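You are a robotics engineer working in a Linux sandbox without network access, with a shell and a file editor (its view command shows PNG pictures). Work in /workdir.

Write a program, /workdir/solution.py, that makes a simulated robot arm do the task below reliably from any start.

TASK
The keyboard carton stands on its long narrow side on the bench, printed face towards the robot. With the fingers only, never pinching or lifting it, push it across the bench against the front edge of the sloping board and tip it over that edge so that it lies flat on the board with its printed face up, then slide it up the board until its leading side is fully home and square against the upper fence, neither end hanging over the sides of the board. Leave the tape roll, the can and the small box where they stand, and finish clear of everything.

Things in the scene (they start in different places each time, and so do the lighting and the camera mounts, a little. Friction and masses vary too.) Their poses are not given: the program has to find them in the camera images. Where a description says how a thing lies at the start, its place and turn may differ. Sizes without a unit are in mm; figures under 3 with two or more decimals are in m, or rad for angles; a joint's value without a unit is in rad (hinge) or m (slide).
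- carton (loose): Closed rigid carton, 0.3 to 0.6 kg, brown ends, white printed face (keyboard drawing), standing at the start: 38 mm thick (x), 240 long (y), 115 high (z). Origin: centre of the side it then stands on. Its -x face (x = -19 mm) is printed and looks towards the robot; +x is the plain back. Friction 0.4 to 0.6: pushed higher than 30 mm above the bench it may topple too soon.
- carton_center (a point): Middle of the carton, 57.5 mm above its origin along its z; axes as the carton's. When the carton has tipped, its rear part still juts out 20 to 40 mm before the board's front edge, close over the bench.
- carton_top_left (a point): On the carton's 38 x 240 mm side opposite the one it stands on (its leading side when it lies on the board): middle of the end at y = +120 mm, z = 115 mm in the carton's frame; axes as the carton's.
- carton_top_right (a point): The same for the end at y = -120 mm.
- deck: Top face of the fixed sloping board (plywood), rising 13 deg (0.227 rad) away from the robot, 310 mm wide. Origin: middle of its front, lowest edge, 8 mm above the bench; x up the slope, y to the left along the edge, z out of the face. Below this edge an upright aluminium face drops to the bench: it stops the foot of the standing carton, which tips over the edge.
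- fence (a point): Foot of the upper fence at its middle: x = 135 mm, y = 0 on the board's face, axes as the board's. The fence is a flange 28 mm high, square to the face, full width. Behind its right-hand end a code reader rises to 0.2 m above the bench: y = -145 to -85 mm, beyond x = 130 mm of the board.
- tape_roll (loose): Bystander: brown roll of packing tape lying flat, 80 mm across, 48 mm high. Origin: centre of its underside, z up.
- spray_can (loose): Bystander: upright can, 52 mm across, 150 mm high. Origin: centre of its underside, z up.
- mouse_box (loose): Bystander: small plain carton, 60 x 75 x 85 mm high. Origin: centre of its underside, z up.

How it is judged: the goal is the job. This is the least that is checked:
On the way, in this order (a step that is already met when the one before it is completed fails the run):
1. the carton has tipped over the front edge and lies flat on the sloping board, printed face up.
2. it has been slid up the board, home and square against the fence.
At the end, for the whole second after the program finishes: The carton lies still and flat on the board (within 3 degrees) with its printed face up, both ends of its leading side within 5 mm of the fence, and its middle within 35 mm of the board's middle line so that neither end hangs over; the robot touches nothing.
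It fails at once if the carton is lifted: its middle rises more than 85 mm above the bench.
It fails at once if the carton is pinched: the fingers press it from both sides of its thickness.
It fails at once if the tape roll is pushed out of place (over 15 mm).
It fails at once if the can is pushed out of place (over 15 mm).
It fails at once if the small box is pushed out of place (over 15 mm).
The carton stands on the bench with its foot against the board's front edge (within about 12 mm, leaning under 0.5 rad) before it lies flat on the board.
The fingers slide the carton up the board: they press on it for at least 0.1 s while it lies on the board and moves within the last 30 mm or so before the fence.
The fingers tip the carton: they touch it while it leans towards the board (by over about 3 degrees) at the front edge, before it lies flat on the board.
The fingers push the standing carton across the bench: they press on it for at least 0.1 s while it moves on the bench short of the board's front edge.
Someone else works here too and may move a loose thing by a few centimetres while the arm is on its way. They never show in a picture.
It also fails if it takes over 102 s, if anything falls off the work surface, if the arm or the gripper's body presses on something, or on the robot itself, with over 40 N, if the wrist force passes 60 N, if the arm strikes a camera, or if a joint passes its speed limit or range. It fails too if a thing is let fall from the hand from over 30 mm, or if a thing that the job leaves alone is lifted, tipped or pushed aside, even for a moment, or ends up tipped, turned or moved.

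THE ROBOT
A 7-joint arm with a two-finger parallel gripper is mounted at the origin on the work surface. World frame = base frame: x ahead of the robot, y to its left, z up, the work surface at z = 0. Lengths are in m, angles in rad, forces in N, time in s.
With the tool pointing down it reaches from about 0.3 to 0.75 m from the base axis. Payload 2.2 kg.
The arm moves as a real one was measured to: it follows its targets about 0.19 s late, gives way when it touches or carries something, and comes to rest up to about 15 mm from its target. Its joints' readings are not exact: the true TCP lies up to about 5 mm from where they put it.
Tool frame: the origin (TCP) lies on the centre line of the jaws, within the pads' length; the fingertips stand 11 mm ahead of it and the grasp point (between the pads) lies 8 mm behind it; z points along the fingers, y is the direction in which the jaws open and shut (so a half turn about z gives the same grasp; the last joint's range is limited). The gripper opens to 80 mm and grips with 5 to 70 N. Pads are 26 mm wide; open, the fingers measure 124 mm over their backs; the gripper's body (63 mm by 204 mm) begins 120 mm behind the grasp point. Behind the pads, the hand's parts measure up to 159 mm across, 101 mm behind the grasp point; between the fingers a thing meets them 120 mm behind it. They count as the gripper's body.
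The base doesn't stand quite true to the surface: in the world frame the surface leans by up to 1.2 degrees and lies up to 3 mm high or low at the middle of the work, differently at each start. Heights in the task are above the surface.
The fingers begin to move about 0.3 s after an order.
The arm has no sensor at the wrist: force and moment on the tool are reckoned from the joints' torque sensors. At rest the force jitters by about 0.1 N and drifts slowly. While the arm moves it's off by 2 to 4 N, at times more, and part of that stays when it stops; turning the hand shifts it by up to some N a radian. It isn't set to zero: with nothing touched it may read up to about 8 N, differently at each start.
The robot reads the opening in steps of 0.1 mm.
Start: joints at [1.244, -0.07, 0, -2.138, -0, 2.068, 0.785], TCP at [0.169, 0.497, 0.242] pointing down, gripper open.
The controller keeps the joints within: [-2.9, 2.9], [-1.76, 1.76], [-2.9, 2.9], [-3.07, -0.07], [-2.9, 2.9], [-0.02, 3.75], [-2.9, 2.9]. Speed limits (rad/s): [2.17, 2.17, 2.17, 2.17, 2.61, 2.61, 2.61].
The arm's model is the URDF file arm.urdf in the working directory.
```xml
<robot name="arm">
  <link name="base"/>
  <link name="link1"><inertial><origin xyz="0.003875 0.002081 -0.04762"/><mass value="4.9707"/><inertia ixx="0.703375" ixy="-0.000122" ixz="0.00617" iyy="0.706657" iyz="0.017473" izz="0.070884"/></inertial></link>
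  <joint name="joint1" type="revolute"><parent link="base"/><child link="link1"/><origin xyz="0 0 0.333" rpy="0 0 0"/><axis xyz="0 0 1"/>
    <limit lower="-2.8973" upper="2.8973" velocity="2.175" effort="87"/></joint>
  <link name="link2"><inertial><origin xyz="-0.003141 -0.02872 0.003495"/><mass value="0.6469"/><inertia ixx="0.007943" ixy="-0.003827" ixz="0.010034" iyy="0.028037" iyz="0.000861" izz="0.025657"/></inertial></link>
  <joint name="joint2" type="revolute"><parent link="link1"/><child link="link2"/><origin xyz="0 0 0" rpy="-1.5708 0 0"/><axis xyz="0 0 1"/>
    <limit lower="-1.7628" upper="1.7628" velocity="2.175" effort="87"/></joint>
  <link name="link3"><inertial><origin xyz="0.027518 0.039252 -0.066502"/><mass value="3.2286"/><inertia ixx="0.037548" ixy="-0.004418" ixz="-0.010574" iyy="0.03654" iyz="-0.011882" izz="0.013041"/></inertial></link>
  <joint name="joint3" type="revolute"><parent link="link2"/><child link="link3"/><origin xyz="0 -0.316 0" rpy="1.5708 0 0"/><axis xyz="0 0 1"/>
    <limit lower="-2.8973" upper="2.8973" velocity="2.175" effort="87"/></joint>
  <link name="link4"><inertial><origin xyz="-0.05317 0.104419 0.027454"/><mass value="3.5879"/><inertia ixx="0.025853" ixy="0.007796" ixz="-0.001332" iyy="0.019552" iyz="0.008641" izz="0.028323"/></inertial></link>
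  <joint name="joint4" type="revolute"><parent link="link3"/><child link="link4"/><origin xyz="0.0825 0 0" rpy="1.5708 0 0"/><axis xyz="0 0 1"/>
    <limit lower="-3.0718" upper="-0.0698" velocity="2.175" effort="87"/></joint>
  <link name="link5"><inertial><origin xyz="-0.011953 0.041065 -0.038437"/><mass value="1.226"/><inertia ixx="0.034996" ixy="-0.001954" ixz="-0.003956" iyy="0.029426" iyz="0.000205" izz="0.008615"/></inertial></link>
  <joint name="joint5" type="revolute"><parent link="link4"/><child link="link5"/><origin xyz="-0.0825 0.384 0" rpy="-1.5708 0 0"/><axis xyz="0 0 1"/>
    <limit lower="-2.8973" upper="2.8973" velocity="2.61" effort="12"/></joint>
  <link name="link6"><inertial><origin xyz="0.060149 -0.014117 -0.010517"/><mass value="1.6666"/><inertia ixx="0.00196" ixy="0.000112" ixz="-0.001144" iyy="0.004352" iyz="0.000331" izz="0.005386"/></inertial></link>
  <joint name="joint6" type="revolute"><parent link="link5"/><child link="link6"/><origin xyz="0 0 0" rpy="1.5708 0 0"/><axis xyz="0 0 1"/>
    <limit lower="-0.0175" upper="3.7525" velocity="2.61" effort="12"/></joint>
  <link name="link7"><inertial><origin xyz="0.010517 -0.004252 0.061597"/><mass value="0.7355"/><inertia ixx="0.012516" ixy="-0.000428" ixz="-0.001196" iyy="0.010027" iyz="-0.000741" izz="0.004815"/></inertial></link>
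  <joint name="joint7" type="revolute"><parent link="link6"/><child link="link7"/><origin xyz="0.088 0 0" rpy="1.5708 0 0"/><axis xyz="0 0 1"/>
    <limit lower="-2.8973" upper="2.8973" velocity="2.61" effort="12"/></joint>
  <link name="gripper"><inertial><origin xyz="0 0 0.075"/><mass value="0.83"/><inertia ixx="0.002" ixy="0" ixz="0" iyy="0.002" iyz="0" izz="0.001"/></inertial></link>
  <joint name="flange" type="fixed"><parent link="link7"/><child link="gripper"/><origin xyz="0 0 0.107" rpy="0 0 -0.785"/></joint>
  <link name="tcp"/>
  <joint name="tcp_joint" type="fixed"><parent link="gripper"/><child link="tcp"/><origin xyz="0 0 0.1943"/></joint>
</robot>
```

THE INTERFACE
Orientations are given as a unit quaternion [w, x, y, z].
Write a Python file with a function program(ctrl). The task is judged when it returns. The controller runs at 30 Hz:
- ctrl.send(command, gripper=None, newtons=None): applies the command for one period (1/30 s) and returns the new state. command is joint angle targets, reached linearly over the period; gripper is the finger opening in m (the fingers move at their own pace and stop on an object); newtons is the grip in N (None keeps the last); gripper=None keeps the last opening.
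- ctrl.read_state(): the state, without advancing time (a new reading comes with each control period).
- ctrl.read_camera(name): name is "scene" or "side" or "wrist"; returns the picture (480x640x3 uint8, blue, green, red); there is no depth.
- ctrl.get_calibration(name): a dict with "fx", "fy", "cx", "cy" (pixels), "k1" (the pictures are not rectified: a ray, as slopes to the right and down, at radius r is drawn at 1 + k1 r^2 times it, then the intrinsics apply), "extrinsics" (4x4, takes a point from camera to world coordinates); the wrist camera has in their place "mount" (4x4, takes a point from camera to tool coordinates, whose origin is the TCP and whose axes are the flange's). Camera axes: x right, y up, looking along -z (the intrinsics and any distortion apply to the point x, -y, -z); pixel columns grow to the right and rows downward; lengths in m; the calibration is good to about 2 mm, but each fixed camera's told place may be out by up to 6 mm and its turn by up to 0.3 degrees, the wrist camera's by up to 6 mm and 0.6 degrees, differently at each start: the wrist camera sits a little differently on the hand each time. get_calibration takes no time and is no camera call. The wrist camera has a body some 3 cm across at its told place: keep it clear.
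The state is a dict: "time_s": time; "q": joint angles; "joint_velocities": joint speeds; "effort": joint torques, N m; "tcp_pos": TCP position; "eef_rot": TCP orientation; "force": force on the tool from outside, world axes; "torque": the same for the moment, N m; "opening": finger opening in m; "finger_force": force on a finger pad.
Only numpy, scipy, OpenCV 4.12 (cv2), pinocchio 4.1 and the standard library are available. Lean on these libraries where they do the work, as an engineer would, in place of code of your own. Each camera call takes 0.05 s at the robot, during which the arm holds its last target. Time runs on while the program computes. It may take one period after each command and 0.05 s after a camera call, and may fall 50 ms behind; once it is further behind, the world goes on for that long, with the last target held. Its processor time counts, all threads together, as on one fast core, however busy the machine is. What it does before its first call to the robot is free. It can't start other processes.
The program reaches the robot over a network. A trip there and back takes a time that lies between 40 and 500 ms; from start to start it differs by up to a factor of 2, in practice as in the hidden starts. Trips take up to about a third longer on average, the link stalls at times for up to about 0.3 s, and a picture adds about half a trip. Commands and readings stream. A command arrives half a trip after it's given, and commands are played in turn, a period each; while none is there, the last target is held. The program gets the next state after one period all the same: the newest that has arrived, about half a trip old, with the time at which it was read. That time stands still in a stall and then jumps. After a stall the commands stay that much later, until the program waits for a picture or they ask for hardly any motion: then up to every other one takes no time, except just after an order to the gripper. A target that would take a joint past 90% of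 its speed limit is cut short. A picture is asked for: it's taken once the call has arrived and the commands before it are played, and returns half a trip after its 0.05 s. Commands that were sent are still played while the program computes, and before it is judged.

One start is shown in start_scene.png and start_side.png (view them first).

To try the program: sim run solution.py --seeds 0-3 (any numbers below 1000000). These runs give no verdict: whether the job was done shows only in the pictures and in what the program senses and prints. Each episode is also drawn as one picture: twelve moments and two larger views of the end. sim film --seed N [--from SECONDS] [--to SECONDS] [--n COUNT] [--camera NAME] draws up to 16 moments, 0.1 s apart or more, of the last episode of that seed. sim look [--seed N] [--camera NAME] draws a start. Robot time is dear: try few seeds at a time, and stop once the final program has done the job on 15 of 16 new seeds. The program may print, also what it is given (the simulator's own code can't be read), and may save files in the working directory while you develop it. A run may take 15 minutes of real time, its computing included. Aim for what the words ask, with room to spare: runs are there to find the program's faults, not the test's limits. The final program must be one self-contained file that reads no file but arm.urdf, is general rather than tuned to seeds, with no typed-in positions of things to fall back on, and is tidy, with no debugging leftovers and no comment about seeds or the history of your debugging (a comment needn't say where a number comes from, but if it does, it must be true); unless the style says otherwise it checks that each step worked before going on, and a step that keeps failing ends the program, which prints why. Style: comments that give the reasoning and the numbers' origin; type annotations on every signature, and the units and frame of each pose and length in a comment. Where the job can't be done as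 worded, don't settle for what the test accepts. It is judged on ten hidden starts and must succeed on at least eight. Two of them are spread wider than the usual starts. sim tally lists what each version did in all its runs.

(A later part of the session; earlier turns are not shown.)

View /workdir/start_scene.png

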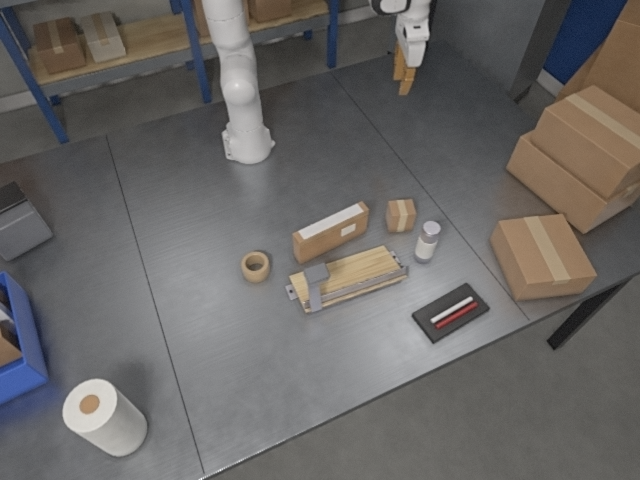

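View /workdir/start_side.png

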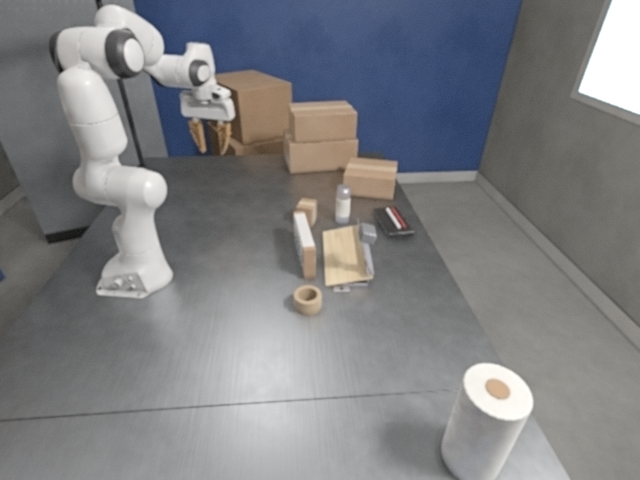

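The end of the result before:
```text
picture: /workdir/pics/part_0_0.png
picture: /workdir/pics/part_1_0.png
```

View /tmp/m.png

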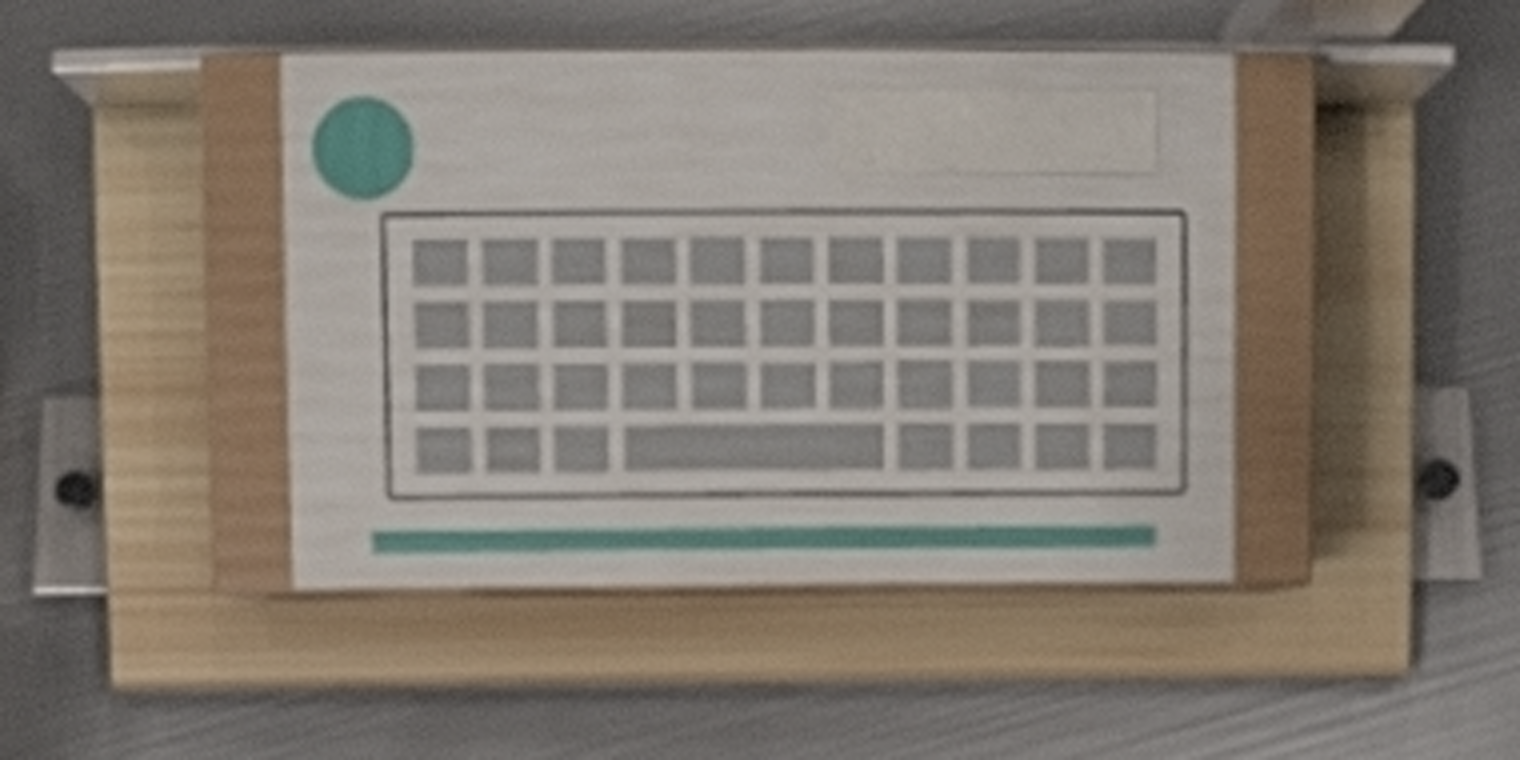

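```bash
cd /workdir; python3 - <<'E'
s=open('solution.py').read()
def r(a,b):
    global s
    assert s.count(a)==1,a
    s=s.replace(a,b)
r("with a white band over front and narrow sides.","with a white band over its front and top.")
r('''(x, y, HIGH), WARM)]
    faces +=''','''(x, y, HIGH), WARM),
             rectangle((0, 0, -1), (-x, -y, 0), (x, y, 0), WARM)]
    faces +=''')
r('''(x, y1, HIGH), colour),
                  rectangle((0, 0, -1), (-x, y0, 0), (x, y1, 0), colour)]''','''(x, y1, HIGH), colour)]''')
r('''"""Come to rest, then work the nose to within 2.5 mm of its aim (2 s at most)."""''','''"""Come to rest, then work the nose's height to within 6 mm of its aim (2 s at most).
        What remains is mostly joint friction, which changes as soon as a stroke begins."""''')
r("np.abs(self.steer(self.aim)[:3]).max() < 0.0025","abs(self.steer(self.aim)[2]) < 0.006")
r("(0.028 if along","(0.020 if along")
r("mean 0.6 rad/s keeps the joints at about half their speed limits","mean 0.5 rad/s keeps the joints well under their speed limits"); r("turn) / 0.6","turn) / 0.5")
r("-0.40 * height, 0.0, height, 0.40), 0.25)","-0.34 * height, 0.0, height, 0.40), 0.20)")
r("then draw back 20 mm.","then draw back 25 mm.")
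r('''        self.retreat(reached - 0.020, self.where(self.arm.aim)[2], 0.06)''','''        # Joint friction makes the nose sag by some 6 mm when it backs off.
        self.retreat(reached - 0.025, self.where(self.arm.aim)[2] + 0.006, 0.06)''')
open('solution.py','w').write(s)
E
cat > dev/stat.py <<'E'
import sys,pickle,numpy as np
np.set_printoptions(precision=1,suppress=True,linewidth=170)
for a in sys.argv[1:]:
    L=np.array(pickle.load(open(a,'rb'))['log'])
    dx=np.diff(L[:,1],prepend=0); f=(dx>3e-4)&(dx<7e-4)
    idx=np.flatnonzero(f); segs=[s for s in np.split(idx,np.flatnonzero(np.diff(idx)>1)+1) if len(s)>40]
    print(a,'q4min %.2f'%L[:,26].min(),' | '.join('x %.0f..%.0f z %.0f..%.0f lead %.0f'%(*(1e3*np.r_[L[s[0],4],L[s[-1],4],L[s,6].min(),L[s,6].max(),L[s[-1],1]-L[s[-1],4]]),) for s in segs))
E
cat > dev/go.sh <<'E'
cd /workdir; cat solution.py $2 dev/tail.py > dev/logged.py; sim run dev/logged.py --seeds $1 | tee /tmp/out; python3 dev/stat.py $(grep -o 'data/r_.*pkl' /tmp/out)
E
bash dev/go.sh 1-5
```

View /workdir/pics/part_0_0.png

```text
seed 1: ran (47.4 s, 2.8 s of it while the program computed)
  peaks (forces smoothed over 0.04 s; joint_speed as a share of its limit): {'wrist_N': 14.14, 'joint_speed': 0.67}
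  printed:
      6.4 s  board at [0.526 0.038 0.249] (world; m, m, rad), match 0.88; carton at [-0.072 -0.    -0.03 ] from it, match 0.77
      8.9 s  standing carton at x -73.0 mm, y 1.7 mm, -1.0 deg: match 0.83
     13.5 s  bench felt at 2.4 mm
     14.6 s  standing carton at x -75.4 mm, y 2.4 mm, -0.3 deg: match 0.91
     22.0 s  nose stopped at x -30.7 mm
     23.4 s  standing carton at x -15.2 mm, y -3.9 mm, 2.9 deg: match 0.95
     30.6 s  nose ran free at x 9.7 mm
     33.1 s  lying carton at x -16.7 mm, y -5.2 mm, 0.5 deg: match 0.80
     41.6 s  nose stopped at x 21.0 mm
     46.0 s  lying carton at x 21.6 mm, y -8.1 mm, -0.6 deg: match 0.96
     46.0 s  done: the carton lies home against the fence
    data/r_2400.pkl
seed 2: ran (46.03 s, 2.66 s of it while the program computed)
  peaks (forces smoothed over 0.04 s; joint_speed as a share of its limit): {'wrist_N': 12.22, 'joint_speed': 0.31}
  printed:
      7.1 s  board at [ 0.561 -0.016 -0.236] (world; m, m, rad), match 0.98; carton at [-0.069  0.006 -0.156] from it, match 0.82
      9.9 s  standing carton at x -69.0 mm, y 6.8 mm, -8.6 deg: match 0.98
     14.8 s  bench felt at -0.4 mm
     16.1 s  standing carton at x -68.7 mm, y 6.2 mm, -7.8 deg: match 0.98
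     23.2 s  nose stopped at x -35.8 mm
     25.0 s  standing carton at x -26.1 mm, y 10.1 mm, -0.9 deg: match 1.00
     31.6 s  nose stopped at x -35.9 mm
     33.5 s  standing carton at x -26.8 mm, y 10.3 mm, -1.2 deg: match 1.00
     39.9 s  nose stopped at x -36.2 mm
     41.7 s  standing carton at x -27.6 mm, y 10.3 mm, -1.2 deg: match 1.00
     41.7 s  stopped: the carton's foot does not come against the board's front edge
    data/r_2012.pkl
seed 3: stopped at 39.72 s: the program stopped with an error, or used up its computing time (39.72 s, 2.4 s of it while the program computed)
  peaks (forces smoothed over 0.04 s; joint_speed as a share of its limit): {'wrist_N': 21.26, 'joint_speed': 0.86}
  printed:
    Traceback (most recent call last):
      File "/workdir/dev/logged.py", line 743, in program
        job.run()
        ~~~~~~~^^
      File "/workdir/dev/logged.py", line 720, in run
        self.slide_home(self.tip(self.push_to_edge(lean)))
        ~~~~~~~~~~~~~~~^^^^^^^^^^^^^^^^^^^^^^^^^^^^^^^^^^^
      File "/workdir/dev/logged.py", line 704, in slide_home
        stopped, _ = self.push([(start, y, first[2]), first, last], lean, 0.045, 10.0)
                     ~~~~~~~~~^^^^^^^^^^^^^^^^^^^^^^^^^^^^^^^^^^^^^^^^^^^^^^^^^^^^^^^^
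      File "/workdir/dev/logged.py", line 599, in push
        stopped = self.arm.stroke(
      File "/workdir/dev/logged.py", line 503, in stroke
        self.step()
        ~~~~~~~~~^^
      File "/workdir/dev/logged.py", line 761, in step
        os_(s); j=J[0]; R=j.frame()[:3,:3]; n=s.nose()
        ~~~^^^
      File "/workdir/dev/logged.py", line 437, in step
        raise StepFailed(f"the point {self.aim[:3, 3].round(3)} is out of reach")
    program.StepFailed: the point [0.495 0.01  0.02 ] is out of reach
    
    During handling of the above exception, another exception occurred:
    
    Traceback (most recent call last):
      File "/workdir/dev/logged.py", line 766, in program
        try: _program(C())
             ~~~~~~~~^^^^^
      File "/workdir/dev/logged.py", line 747, in program
        job.withdraw()
        ~~~~~~~~~~~~^^
      File "/workdir/dev/logged.py", line 725, in withdraw
        self.retreat(x, max(z, CLEAR_HEIGHT), 0.08)
        ~~~~~~~~~~~~^^^^^^^^^^^^^^^^^^^^^^^^^^^^^^^
      File "/workdir/dev/logged.py", line 590, in retreat
        self.arm.move(goal, speed, guarded=False)
        ~~~~~~~~~~~~~^^^^^^^^^^^^^^^^^^^^^^^^^^^^
      File "/workdir/dev/logged.py", line 461, in move
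        self.step()
        ~~~~~~~~~^^
      File "/workdir/dev/logged.py", line 761, in step
        os_(s); j=J[0]; R=j.frame()[:3,:3]; n=s.nose()
        ~~~^^^
      File "/workdir/dev/logged.py", line 437, in step
        raise StepFailed(f"the point {self.aim[:3, 3].round(3)} is out of reach")
    program.StepFailed: the point [0.495 0.01  0.02 ] is out of reach
      7.1 s  board at [0.517 0.011 0.042] (world; m, m, rad), match 0.98; carton at [-0.079  0.    -0.141] from it, match 0.85
     10.0 s  standing carton at x -79.2 mm, y -0.0 mm, -7.8 deg: match 0.98
     15.4 s  bench felt at -5.9 mm
     16.9 s  standing carton at x -78.1 mm, y -0.5 mm, -7.2 deg: match 0.98
     24.4 s  nose stopped at x -36.6 mm
     26.1 s  standing carton at x -18.8 mm, y 1.4 mm, 0.7 deg: match 1.00
     32.4 s  nose ran free at x 19.2 mm
     35.3 s  lying carton at x -19.3 mm, y -0.5 mm, 0.7 deg: match 0.99
     39.5 s  stopped: the point [0.495 0.01  0.02 ] is out of reach
    data/r_3125.pkl
seed 4: ran (40.96 s, 2.71 s of it while the program computed)
  peaks (forces smoothed over 0.04 s; joint_speed as a share of its limit): {'wrist_N': 9.08, 'joint_speed': 0.3}
  printed:
      6.3 s  board at [ 0.606 -0.003 -0.227] (world; m, m, rad), match 0.98; carton at [-0.071 -0.002 -0.136] from it, match 0.92
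      8.9 s  standing carton at x -72.4 mm, y -2.1 mm, -8.1 deg: match 0.89
     13.3 s  bench felt at 3.6 mm
     14.3 s  standing carton at x -73.3 mm, y -2.4 mm, -9.0 deg: match 0.93
     21.1 s  nose stopped at x -39.2 mm
     22.5 s  standing carton at x -27.1 mm, y 6.0 mm, -0.0 deg: match 1.00
     27.9 s  nose stopped at x -39.1 mm
     29.4 s  standing carton at x -27.7 mm, y 5.8 mm, -0.7 deg: match 1.00
     35.1 s  nose stopped at x -39.2 mm
     36.8 s  standing carton at x -23.2 mm, y 5.3 mm, 1.0 deg: match 1.00
     36.8 s  stopped: the carton's foot does not come against the board's front edge
    data/r_0552.pkl
seed 5: ran (42.45 s, 2.6 s of it while the program computed)
  peaks (forces smoothed over 0.04 s; joint_speed as a share of its limit): {'wrist_N': 12.16, 'joint_speed': 0.28}
  printed:
      6.6 s  board at [ 0.604  0.062 -0.123] (world; m, m, rad), match 0.94; carton at [-0.081 -0.003 -0.18 ] from it, match 0.89
      9.3 s  standing carton at x -81.6 mm, y -3.4 mm, -9.6 deg: match 0.99
     14.0 s  bench felt at 1.0 mm
     15.2 s  standing carton at x -81.4 mm, y -3.8 mm, -9.3 deg: match 0.97
     22.5 s  nose stopped at x -43.0 mm
     24.1 s  standing carton at x -27.2 mm, y 9.1 mm, 1.7 deg: match 1.00
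     29.4 s  nose stopped at x -43.6 mm
     30.9 s  standing carton at x -22.4 mm, y 7.7 mm, 3.4 deg: match 1.00
     36.4 s  nose stopped at x -43.3 mm
     38.2 s  standing carton at x -22.3 mm, y 7.7 mm, 3.4 deg: match 1.00
     38.2 s  stopped: the carton's foot does not come against the board's front edge
    data/r_9077.pkl
seed 1 drawn, picture: /workdir/pics/film_21_1.png
seed 2 drawn, picture: /workdir/pics/film_21_2.png
seed 3 drawn, picture: /workdir/pics/film_21_3.png
seed 4 drawn, picture: /workdir/pics/film_21_4.png
seed 5 drawn, picture: /workdir/pics/film_21_5.png
5 run
data/r_2400.pkl q4min -2.94 x -118..-31 z 12..24 lead 13 | x -49..-2 z 79..94 lead 19 | x -65..21 z 25..33 lead 31
data/r_2012.pkl q4min -2.83 x -121..-36 z 11..22 lead 17 | x -74..-36 z 11..26 lead 24 | x -81..-36 z 11..26 lead 21 | x -61..-46 z 14..94 lead 9
data/r_3125.pkl q4min -3.00 x -132..-37 z 12..23 lead 16 | x -46..6 z 79..96 lead 10 | x -57..-34 z 24..26 lead 11
data/r_0552.pkl q4min -2.70 x -125..-39 z 11..23 lead 12 | x -74..-39 z 11..25 lead 19 | x -80..-39 z 11..25 lead 21 | x -63..-47 z 16..100 lead 7
data/r_9077.pkl q4min -2.73 x -135..-43 z 11..22 lead 18 | x -76..-44 z 11..26 lead 18 | x -77..-43 z 12..25 lead 23 | x -68..-51 z 14..108 lead 6
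```

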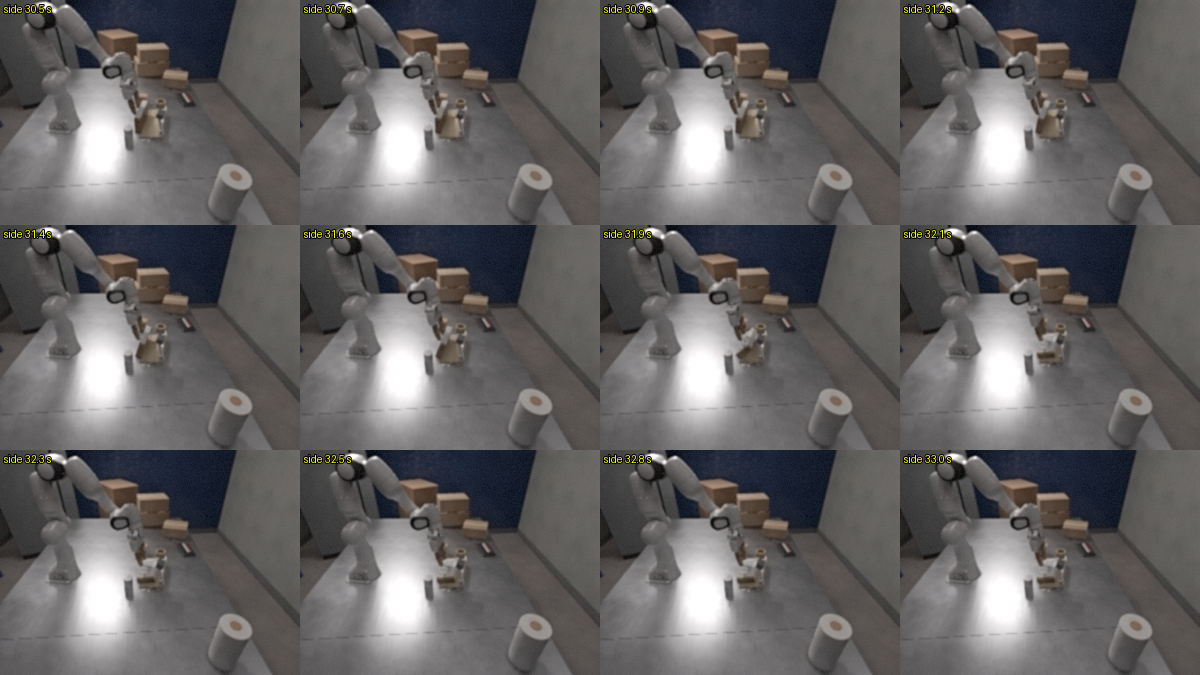

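```bash
cd /workdir; cat > dev/ed.py <<'E'
s=open('/workdir/solution.py').read()
def r(a,b):
    global s
    assert s.count(a)==1,a
    s=s.replace(a,b); open('/workdir/solution.py','w').write(s)
def between(a,b,new):
    i=s.index(a); r(s[i:s.index(b,i)],new)
E
PYTHONPATH=dev python3 - <<'E'
from ed import r,between
between("        shapes = []\n","        canvas =",'''        fingers = [(apply(self.hand, hull), HIDDEN) for hull in FINGER_HULLS]
        # Far shapes first. The fingers stay on the robot's side of the carton, where they
        # cover it for the wrist camera only.
        shapes = [] if self.name == "wrist" else list(fingers)
        if board is not None:
            deck = place_pose(board) @ DECK
            shapes += [(apply(deck, f.corners), f.colour)
                       for f in BOARD_FACES if f.faces(deck, self.eye)]
        if carton is not None:
            shapes += [(apply(carton, f.corners), f.colour)
                       for f in CARTON_FACES if f.faces(carton, self.eye)]
        if board is not None:
            shapes.append((apply(place_pose(board), READER_HULL), HIDDEN))
            if not BOARD_FACES[1].faces(deck, self.eye):
                shapes.append((apply(deck, FENCE_BACK_HULL), HIDDEN))
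        if self.name == "wrist":
            shapes += fingers
''')
between("BODY_HULL =","\n\nclass View","")
between("    def solve(","    def step(",'''    def solve(self, nose: Array, margin: float) -> Optional[Array]:
        """Joints (rad) for a world pose of the nose; None unless `margin` (rad) inside
        their range.

        With the fingers low and leaning, the axes of joints 1, 3, 5 and 7 nearly meet, and
        an exact sideways roll of the hand would take wild swings of joints 3 and 5. So roll
        has little weight, and those two joints are drawn gently towards zero."""
        goal, joints = nose @ np.linalg.inv(NOSE), self.joints.copy()
        weights = np.array([1.0, 1.0, 1.0, 0.06, 0.3, 0.3])  # tool axes; turns in m per rad
        pull = 0.004 * np.eye(7)[[2, 4]]  # m per rad
        for _ in range(100):
            jacobian = pin.computeFrameJacobian(self.model, self.data, joints, self.tcp, pin.LOCAL)
            pin.framesForwardKinematics(self.model, self.data, joints)
            error = pin.log6(self.data.oMf[self.tcp].actInv(pin.SE3(goal))).vector
            change = np.linalg.lstsq(np.vstack([weights[:, None] * jacobian, pull]),
                                     np.r_[weights * error, -pull @ joints])[0]
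            size = np.abs(change).max()
            if size < 1e-4:
                break
            joints += change * min(0.5, 0.2 / size)
        room = np.minimum(joints - self.model.lowerPositionLimit,
                          self.model.upperPositionLimit - joints)
        return joints if room.min() > margin and np.linalg.norm(error[:3]) < 0.002 else None

''')
E
cat > dev/kin.py <<'E'
import sys,time; sys.path.insert(0,'.')
from solution import *
np.set_printoptions(precision=2,suppress=True,linewidth=170)
class C:
    def read_state(s): return dict(q=np.array([1.244,-.07,0,-2.138,0,2.068,.785]),tcp_pos=np.array([0.1686, 0.4974, 0.2425]),eef_rot=np.array([0,.8127,.5826,0]),time_s=0,force=np.zeros(3))
    def send(s,q):
        s.Q.append(q); a=s.arm; pin.framesForwardKinematics(a.model,a.data,q); n=a.data.oMf[a.tcp].homogeneous@NOSE
        s.E.append(np.r_[(n[:3,3]-a.aim[:3,3])*1e3,np.degrees(pin.log3(n[:3,:3]@a.aim[:3,:3].T))]); return s.read_state()
for b in grid((.46,.52,.58,.66),(-.08,.12),(-.4,.05,.4)):
    c=C(); c.Q=[];c.E=[]; j=Job.__new__(Job); j.arm=c.arm=Arm(c); j.bench=0; j.tracker=Tracker.__new__(Tracker); j.tracker.board=b; t=time.process_time()
    try:
        m=j.arm.move; m(j.at(-.13,0,.38,.4),.2); l=j.lean_for(-.135,0,.2)
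        m(j.at(-.135,0,.17,l),.18);m(j.at(-.135,0,.0,l),.09);m(j.at(-.02,0,.017,l),.05);l1=j.lean_for(-.06,0,.2);m(j.at(-.06,0,.085,l1),.08);m(j.at(.02,0,.09,l1),.05)
        l2=j.lean_for(-.06,0,SLIDE_LEAN);m(j.at(-.06,0,.095,l2),.15);m(j.at(-.06,0,.025,l2),.08);m(j.at(.05,0,.033,l2),.05);m(j.at(-.09,0,.26,.4),.2)
        Q=np.array(c.Q); print(b,np.r_[l,l1,l2],'v %.2f'%(np.abs(np.diff(Q,axis=0)).max()*30),'q35',np.abs(Q[:,[2,4]]).max(0),np.abs(c.E).max(0),'%.1f ms'%((time.process_time()-t)/len(Q)*1e3))
    except StepFailed as e: print(b,e)
E
cat > dev/refit.py <<'E'
import sys; sys.path.insert(0,'dev')
from vis import *
for f in sys.argv[1:]:
  D=pickle.load(open(f,'rb')); print(f)
  mk=lambda a:[View(nm,im,D['cal'][nm],tool_pose(s)) for nm,im,s in a]
  T=Tracker(mk(D['shots'][:2]))
  for i,(n,names,lying,r,*_) in enumerate(D['fits']):
    p,a,b=T.locate(mk(D['shots'][n-len(names):n]),lying,i==0); print('  ',int(lying),r[0]*1e3,'->',p*1e3,'%.2f %.2f'%(a,b))
E
export OMP_NUM_THREADS=1 OPENBLAS_NUM_THREADS=1; python3 dev/kin.py; python3 dev/refit.py data/r_*
```

```text
[ 0.46 -0.08 -0.4 ] [0.02 0.2  0.27] v 1.95 q35 [0.53 0.65] [0.08 0.21 0.38 1.29 0.48 0.38] 0.3 ms
[ 0.46 -0.08  0.05] [0.02 0.2  0.27] v 1.77 q35 [0.52 0.63] [0.07 0.2  0.37 1.39 0.02 0.38] 0.3 ms
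[ 0.46 -0.08  0.4 ] [0.2  0.2  0.36] v 2.76 q35 [0.5  1.22] [0.05 0.07 0.17 0.58 0.29 0.24] 0.4 ms
[ 0.46  0.12 -0.4 ] [0.2  0.2  0.36] v 1.56 q35 [0.34 1.13] [0.04 0.06 0.12 0.5  0.25 0.21] 0.4 ms
[0.46 0.12 0.05] [0.05 0.2  0.31] v 11.46 q35 [0.69 0.72] [0.18 0.58 0.43 3.73 0.2  1.21] 0.4 ms
[0.46 0.12 0.4 ] [0.05 0.2  0.31] v 1.85 q35 [0.43 0.28] [0.21 0.38 0.17 2.46 1.04 0.86] 0.4 ms
[ 0.52 -0.08 -0.4 ] [0.2  0.2  0.36] v 38.37 q35 [0.71 1.32] [0.19 0.15 0.25 1.08 0.46 0.44] 0.4 ms
[ 0.52 -0.08  0.05] [0.2  0.2  0.36] v 43.63 q35 [0.58 1.34] [0.17 0.22 0.3  1.35 0.14 0.5 ] 0.4 ms
[ 0.52 -0.08  0.4 ] [0.2  0.2  0.36] v 12.55 q35 [0.83 1.09] [0.11 0.06 0.1  0.38 0.21 0.16] 0.4 ms
[ 0.52  0.12 -0.4 ] [0.2  0.2  0.36] v 1.49 q35 [0.58 1.  ] [0.06 0.04 0.07 0.33 0.18 0.14] 0.4 ms
[0.52 0.12 0.05] [0.2  0.2  0.36] v 45.24 q35 [0.5  1.25] [0.18 0.22 0.3  1.35 0.16 0.5 ] 0.4 ms
[0.52 0.12 0.4 ] [0.2  0.2  0.36] v 44.62 q35 [0.49 1.21] [0.2  0.18 0.3  1.26 0.54 0.51] 0.3 ms
[ 0.58 -0.08 -0.4 ] [0.2  0.2  0.36] v 6.41 q35 [0.65 0.64] [0.15 0.11 0.09 0.76 0.29 0.3 ] 0.3 ms
[ 0.58 -0.08  0.05] [0.2  0.2  0.36] v 3.00 q35 [0.49 0.49] [0.08 0.15 0.06 0.9  0.03 0.34] 0.3 ms
[ 0.58 -0.08  0.4 ] [0.2  0.2  0.36] v 9.39 q35 [0.81 0.78] [0.09 0.05 0.08 0.22 0.07 0.08] 0.4 ms
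[ 0.58  0.12 -0.4 ] [0.2  0.2  0.36] v 1.50 q35 [0.62 0.73] [0.06 0.04 0.06 0.13 0.06 0.05] 0.4 ms
[0.58 0.12 0.05] [0.2  0.2  0.36] v 1.65 q35 [0.38 0.38] [0.04 0.13 0.06 0.75 0.06 0.28] 0.3 ms
[0.58 0.12 0.4 ] [0.2  0.2  0.36] v 2.41 q35 [0.47 0.48] [0.11 0.1  0.06 0.73 0.29 0.29] 0.3 ms
[ 0.66 -0.08 -0.4 ] [0.2  0.2  0.36] v 1.22 q35 [0.34 0.33] [0.04 0.06 0.08 0.24 0.09 0.1 ] 0.3 ms
[ 0.66 -0.08  0.05] [0.2  0.2  0.36] v 1.26 q35 [0.23 0.22] [0.03 0.04 0.08 0.22 0.01 0.08] 0.3 ms
[ 0.66 -0.08  0.4 ] [0.2  0.2  0.36] v 1.19 q35 [0.45 0.46] [0.03 0.04 0.06 0.14 0.04 0.05] 0.3 ms
[ 0.66  0.12 -0.4 ] [0.2  0.2  0.36] v 1.17 q35 [0.44 0.46] [0.03 0.03 0.07 0.1  0.03 0.04] 0.3 ms
[0.66 0.12 0.05] [0.2  0.2  0.36] v 1.28 q35 [0.17 0.16] [0.05 0.05 0.08 0.17 0.02 0.06] 0.3 ms
[0.66 0.12 0.4 ] [0.2  0.2  0.36] v 1.26 q35 [0.27 0.26] [0.03 0.04 0.08 0.22 0.08 0.09] 0.3 ms
data/r_0552.pkl
   0 [ -71.4   -2.4 -135.6] -> [ -71.4   -2.4 -135.6] 0.92 0.98
   0 [ -72.4   -2.1 -141.3] -> [ -72.4   -2.1 -141.3] 0.89 1.00
   0 [ -73.3   -2.4 -156.4] -> [ -72.4   -2.3 -141.6] 0.89 1.00
   0 [-27.1   6.   -0.3] -> [-18.    4.1  -4.4] 0.95 1.00
   0 [-27.7   5.8 -11.9] -> [-18.    4.   -7.5] 0.94 1.00
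   0 [-23.2   5.3  17.8] -> [-18.1   4.   -5.9] 0.93 1.00
data/r_2012.pkl
   0 [ -69.1    6.  -155.9] -> [ -69.1    6.  -155.9] 0.82 0.98
   0 [ -69.     6.8 -149.5] -> [ -69.     6.8 -149.5] 0.98 0.98
   0 [ -68.7    6.2 -136.7] -> [ -69.5    6.6 -146.6] 1.00 0.96
   0 [-26.1  10.1 -15.4] -> [-16.6   8.1  20.3] 0.99 0.90
   0 [-26.8  10.3 -21.5] -> [-16.6   8.1  21.2] 0.99 0.90
   0 [-27.6  10.3 -21.7] -> [-16.7   8.2  22.4] 0.99 0.90
data/r_2400.pkl
   0 [-72.4  -0.3 -29.9] -> [-72.4  -0.3 -29.9] 0.77 0.88
   0 [-73.    1.7 -16.7] -> [-73.    1.7 -16.7] 0.83 0.71
   0 [-75.4   2.4  -4.6] -> [-73.1   0.7 -18.1] 0.86 0.68
   0 [-15.2  -3.9  51.4] -> [-14.1  -4.1  24. ] 0.86 0.82
   1 [-16.7  -5.2   9.4] -> [-16.7  -5.2   9.4] 0.80 0.69
   1 [ 21.6  -8.1 -11.1] -> [ 21.6  -8.1 -11.1] 0.96 0.75
data/r_3125.pkl
   0 [ -79.1    0.1 -140.6] -> [ -79.1    0.1 -140.6] 0.85 0.98
   0 [ -79.2   -0.  -137. ] -> [ -79.2   -0.  -137. ] 0.98 0.85
   0 [ -78.1   -0.5 -125.7] -> [ -79.2   -0.6 -137.9] 0.98 0.82
   0 [-18.8   1.4  11.8] -> [-19.5   0.7   8.5] 0.99 0.78
   1 [-19.3  -0.5  12.8] -> [-19.4  -0.5  13.2] 0.99 0.67
data/r_6183.pkl
   0 [-69.4   9.9  94.1] -> [-69.4   9.9  94.1] 0.94 0.84
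   0 [-70.5  11.  101. ] -> [-70.5  11.  101. ] 0.95 1.00
   0 [-70.6  10.4 102.1] -> [-70.3  10.2  99.7] 0.98 1.00
   0 [-20.8   1.4  32.1] -> [-19.3   1.8   8. ] 0.95 1.00
   1 [-21.    4.    7.4] -> [-21.    4.    7.4] 0.90 0.91
   1 [22.5 -4.1  1.4] -> [21.1 -3.7 -0.7] 0.99 0.80
data/r_9077.pkl
   0 [ -80.7   -3.4 -179.6] -> [ -80.7   -3.4 -179.6] 0.89 0.94
   0 [ -81.6   -3.4 -167.1] -> [ -81.6   -3.4 -167.1] 0.99 1.00
   0 [ -81.4   -3.8 -161.9] -> [ -81.4   -3.5 -162.1] 0.99 1.00
   0 [-27.2   9.1  29.6] -> [-19.1   4.8  23.2] 0.93 1.00
   0 [-22.4   7.7  59.6] -> [-18.9   4.7  20.7] 0.95 1.00
   0 [-22.3   7.7  59.6] -> [-19.    4.6  21.5] 0.96 1.00
```

```bash
cd /workdir; export OMP_NUM_THREADS=1 OPENBLAS_NUM_THREADS=1; sed -i 's/SLOPE + 0.13/SLOPE + 0.08/' solution.py; for p in 0.012 0.02; do sed -i -E "s/pull = [0-9.]+ /pull = $p /" solution.py; echo $p; python3 dev/kin.py; done; python3 dev/show.py 2400
```

View /tmp/m.png

```text
0.012
[ 0.46 -0.08 -0.4 ] [0.02 0.2  0.27] v 1.33 q35 [0.15 0.16] [0.24 0.52 0.18 3.45 1.4  1.02] 0.3 ms
[ 0.46 -0.08  0.05] [0.02 0.2  0.27] v 1.33 q35 [0.14 0.16] [0.06 0.55 0.17 3.62 0.13 1.  ] 0.3 ms
[ 0.46 -0.08  0.4 ] [0.2  0.2  0.31] v 2.07 q35 [0.37 0.95] [0.57 0.31 1.14 2.07 1.22 0.76] 0.4 ms
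[ 0.46  0.12 -0.4 ] [0.2  0.2  0.31] v 1.21 q35 [0.27 0.89] [0.37 0.22 0.73 2.03 1.14 0.73] 0.3 ms
[0.46 0.12 0.05] [0.05 0.2  0.31] v 1.31 q35 [0.16 0.16] [0.05 0.59 0.17 3.92 0.23 1.25] 0.3 ms
[0.46 0.12 0.4 ] [0.05 0.2  0.31] v 1.33 q35 [0.11 0.11] [0.17 0.39 0.08 2.55 1.06 0.87] 0.3 ms
[ 0.52 -0.08 -0.4 ] [0.2  0.2  0.31] v 1.13 q35 [0.17 0.22] [0.37 0.65 0.21 4.35 1.76 1.49] 0.3 ms
[ 0.52 -0.08  0.05] [0.2  0.2  0.31] v 1.14 q35 [0.13 0.17] [0.09 0.6  0.13 3.81 0.15 1.21] 0.3 ms
[ 0.52 -0.08  0.4 ] [0.2  0.2  0.31] v 1.18 q35 [0.4  0.84] [0.57 0.38 0.56 2.19 0.75 0.73] 0.4 ms
[ 0.52  0.12 -0.4 ] [0.2  0.2  0.31] v 1.08 q35 [0.37 0.78] [0.39 0.26 0.4  1.38 0.73 0.45] 0.4 ms
[0.52 0.12 0.05] [0.2  0.2  0.31] v 1.13 q35 [0.12 0.15] [0.04 0.51 0.09 3.21 0.2  1.02] 0.3 ms
[0.52 0.12 0.4 ] [0.2  0.2  0.31] v 1.13 q35 [0.12 0.15] [0.24 0.44 0.09 2.92 1.2  1.  ] 0.3 ms
[ 0.58 -0.08 -0.4 ] [0.2  0.2  0.31] v 1.01 q35 [0.22 0.25] [0.32 0.44 0.09 2.9  1.14 0.99] 0.3 ms
[ 0.58 -0.08  0.05] [0.2  0.2  0.31] v 1.03 q35 [0.15 0.17] [0.08 0.38 0.06 2.32 0.1  0.73] 0.3 ms
[ 0.58 -0.08  0.4 ] [0.2  0.2  0.31] v 1.04 q35 [0.44 0.56] [0.51 0.32 0.19 1.72 0.55 0.57] 0.3 ms
[ 0.58  0.12 -0.4 ] [0.2  0.2  0.31] v 1.09 q35 [0.39 0.55] [0.35 0.22 0.15 1.12 0.36 0.37] 0.3 ms
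[0.58 0.12 0.05] [0.2  0.2  0.31] v 1.04 q35 [0.12 0.14] [0.04 0.3  0.06 1.81 0.14 0.57] 0.3 ms
[0.58 0.12 0.4 ] [0.2  0.2  0.31] v 1.03 q35 [0.16 0.18] [0.2  0.32 0.06 2.1  0.84 0.72] 0.3 ms
[ 0.66 -0.08 -0.4 ] [0.2  0.2  0.31] v 1.11 q35 [0.19 0.22] [0.14 0.21 0.08 1.26 0.49 0.43] 0.3 ms
[ 0.66 -0.08  0.05] [0.2  0.2  0.31] v 1.14 q35 [0.12 0.14] [0.04 0.16 0.08 0.96 0.09 0.3 ] 0.3 ms
[ 0.66 -0.08  0.4 ] [0.2  0.2  0.31] v 0.97 q35 [0.31 0.37] [0.2  0.21 0.07 1.08 0.37 0.36] 0.3 ms
[ 0.66  0.12 -0.4 ] [0.2  0.2  0.31] v 0.94 q35 [0.31 0.4 ] [0.18 0.18 0.07 0.84 0.27 0.28] 0.3 ms
[0.66 0.12 0.05] [0.2  0.2  0.31] v 1.16 q35 [0.09 0.1 ] [0.05 0.12 0.08 0.71 0.13 0.23] 0.3 ms
[0.66 0.12 0.4 ] [0.2  0.2  0.31] v 1.14 q35 [0.15 0.18] [0.11 0.17 0.08 1.03 0.41 0.35] 0.3 ms
0.02
[ 0.46 -0.08 -0.4 ] [0.02 0.2  0.27] v 1.33 q35 [0.1  0.09] [0.25 0.56 0.11 3.64 1.49 1.08] 0.3 ms
[ 0.46 -0.08  0.05] [0.02 0.2  0.27] v 1.33 q35 [0.08 0.09] [0.06 0.59 0.11 3.83 0.27 1.05] 0.3 ms
[ 0.46 -0.08  0.4 ] [0.1  0.2  0.31] v 2.60 q35 [0.36 0.31] [ 0.89  1.43  1.7  11.08  4.38  3.77] 0.3 ms
[ 0.46  0.12 -0.4 ] [0.2  0.2  0.31] v 18.00 q35 [0.3  0.83] [ 1.28  1.49  1.72 10.75  4.06  3.79] 0.4 ms
[0.46 0.12 0.05] [0.05 0.2  0.31] v 1.31 q35 [0.09 0.08] [0.08 0.61 0.11 4.01 0.38 1.27] 0.3 ms
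[0.46 0.12 0.4 ] [0.05 0.2  0.31] v 1.33 q35 [0.06 0.06] [0.18 0.4  0.06 2.61 1.08 0.89] 0.3 ms
[ 0.52 -0.08 -0.4 ] [0.2  0.2  0.31] v 1.13 q35 [0.1  0.12] [0.35 0.67 0.14 4.44 1.81 1.52] 0.3 ms
[ 0.52 -0.08  0.05] [0.2  0.2  0.31] v 1.14 q35 [0.08 0.1 ] [0.07 0.61 0.09 3.9  0.26 1.24] 0.3 ms
[ 0.52 -0.08  0.4 ] [0.2  0.2  0.31] v 21.68 q35 [0.25 0.79] [1.14 1.35 1.55 9.31 3.67 3.17] 0.4 ms
[ 0.52  0.12 -0.4 ] [0.2  0.2  0.31] v 16.42 q35 [0.33 0.74] [1.17 1.38 0.99 9.31 3.57 3.16] 0.4 ms
[0.52 0.12 0.05] [0.2  0.2  0.31] v 1.13 q35 [0.07 0.09] [0.08 0.53 0.08 3.35 0.37 1.06] 0.3 ms
[0.52 0.12 0.4 ] [0.2  0.2  0.31] v 1.13 q35 [0.07 0.09] [0.23 0.47 0.07 3.04 1.25 1.04] 0.3 ms
[ 0.58 -0.08 -0.4 ] [0.2  0.2  0.31] v 1.03 q35 [0.11 0.15] [0.35 0.61 0.11 3.97 1.6  1.36] 0.3 ms
[ 0.58 -0.08  0.05] [0.2  0.2  0.31] v 1.04 q35 [0.07 0.1 ] [0.07 0.49 0.07 3.03 0.25 0.96] 0.3 ms
[ 0.58 -0.08  0.4 ] [0.2  0.2  0.31] v 2.36 q35 [0.29 0.43] [1.11 1.21 0.48 8.02 3.   2.71] 0.3 ms
[ 0.58  0.12 -0.4 ] [0.2  0.2  0.31] v 5.64 q35 [0.39 0.51] [1.28 1.15 0.46 7.09 2.55 2.38] 0.4 ms
[0.58 0.12 0.05] [0.2  0.2  0.31] v 1.05 q35 [0.06 0.09] [0.08 0.4  0.07 2.42 0.36 0.77] 0.3 ms
[0.58 0.12 0.4 ] [0.2  0.2  0.31] v 1.04 q35 [0.08 0.11] [0.24 0.45 0.07 2.86 1.16 0.98] 0.3 ms
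[ 0.66 -0.08 -0.4 ] [0.2  0.2  0.31] v 1.13 q35 [0.13 0.17] [0.26 0.41 0.08 2.57 1.02 0.87] 0.3 ms
[ 0.66 -0.08  0.05] [0.2  0.2  0.31] v 1.15 q35 [0.08 0.1 ] [0.06 0.3  0.08 1.78 0.24 0.57] 0.3 ms
[ 0.66 -0.08  0.4 ] [0.2  0.2  0.31] v 1.01 q35 [0.27 0.34] [0.5  0.55 0.13 3.18 1.14 1.07] 0.3 ms
[ 0.66  0.12 -0.4 ] [0.2  0.2  0.31] v 0.97 q35 [0.29 0.37] [0.48 0.49 0.13 2.62 0.89 0.87] 0.3 ms
[0.66 0.12 0.05] [0.2  0.2  0.31] v 1.16 q35 [0.06 0.08] [0.08 0.23 0.08 1.31 0.34 0.44] 0.3 ms
[0.66 0.12 0.4 ] [0.2  0.2  0.31] v 1.15 q35 [0.1  0.14] [0.19 0.33 0.08 2.   0.81 0.71] 0.3 ms
[-0.5 -1.8  3.   2.1 -2.2  0.2] [ 1.1  4.1 -0.8 -1.7  1.7 -0.2]
[-0.5 -1.8  3.   2.1 -2.2  0.2] [ 1.1  4.1 -0.8 -1.7  1.7 -0.2]
[-0.5 -1.8  3.   2.1 -2.2  0.2] [ 1.1  4.1 -0.8 -1.7  1.7 -0.2]
[-0.5 -1.8  3.   2.1 -2.2  0.2] [ 1.1  4.1 -0.8 -1.7  1.7 -0.2]
[-0.2  6.9 -2.4 -1.2  5.2  4.9] [ 1.1  4.1 -0.8 -1.7  1.7 -0.2]
[ 1.8  2.5 -4.2  0.5 -2.8  5.7] [ 1.1  4.1 -0.8 -1.7  1.7 -0.2]
```

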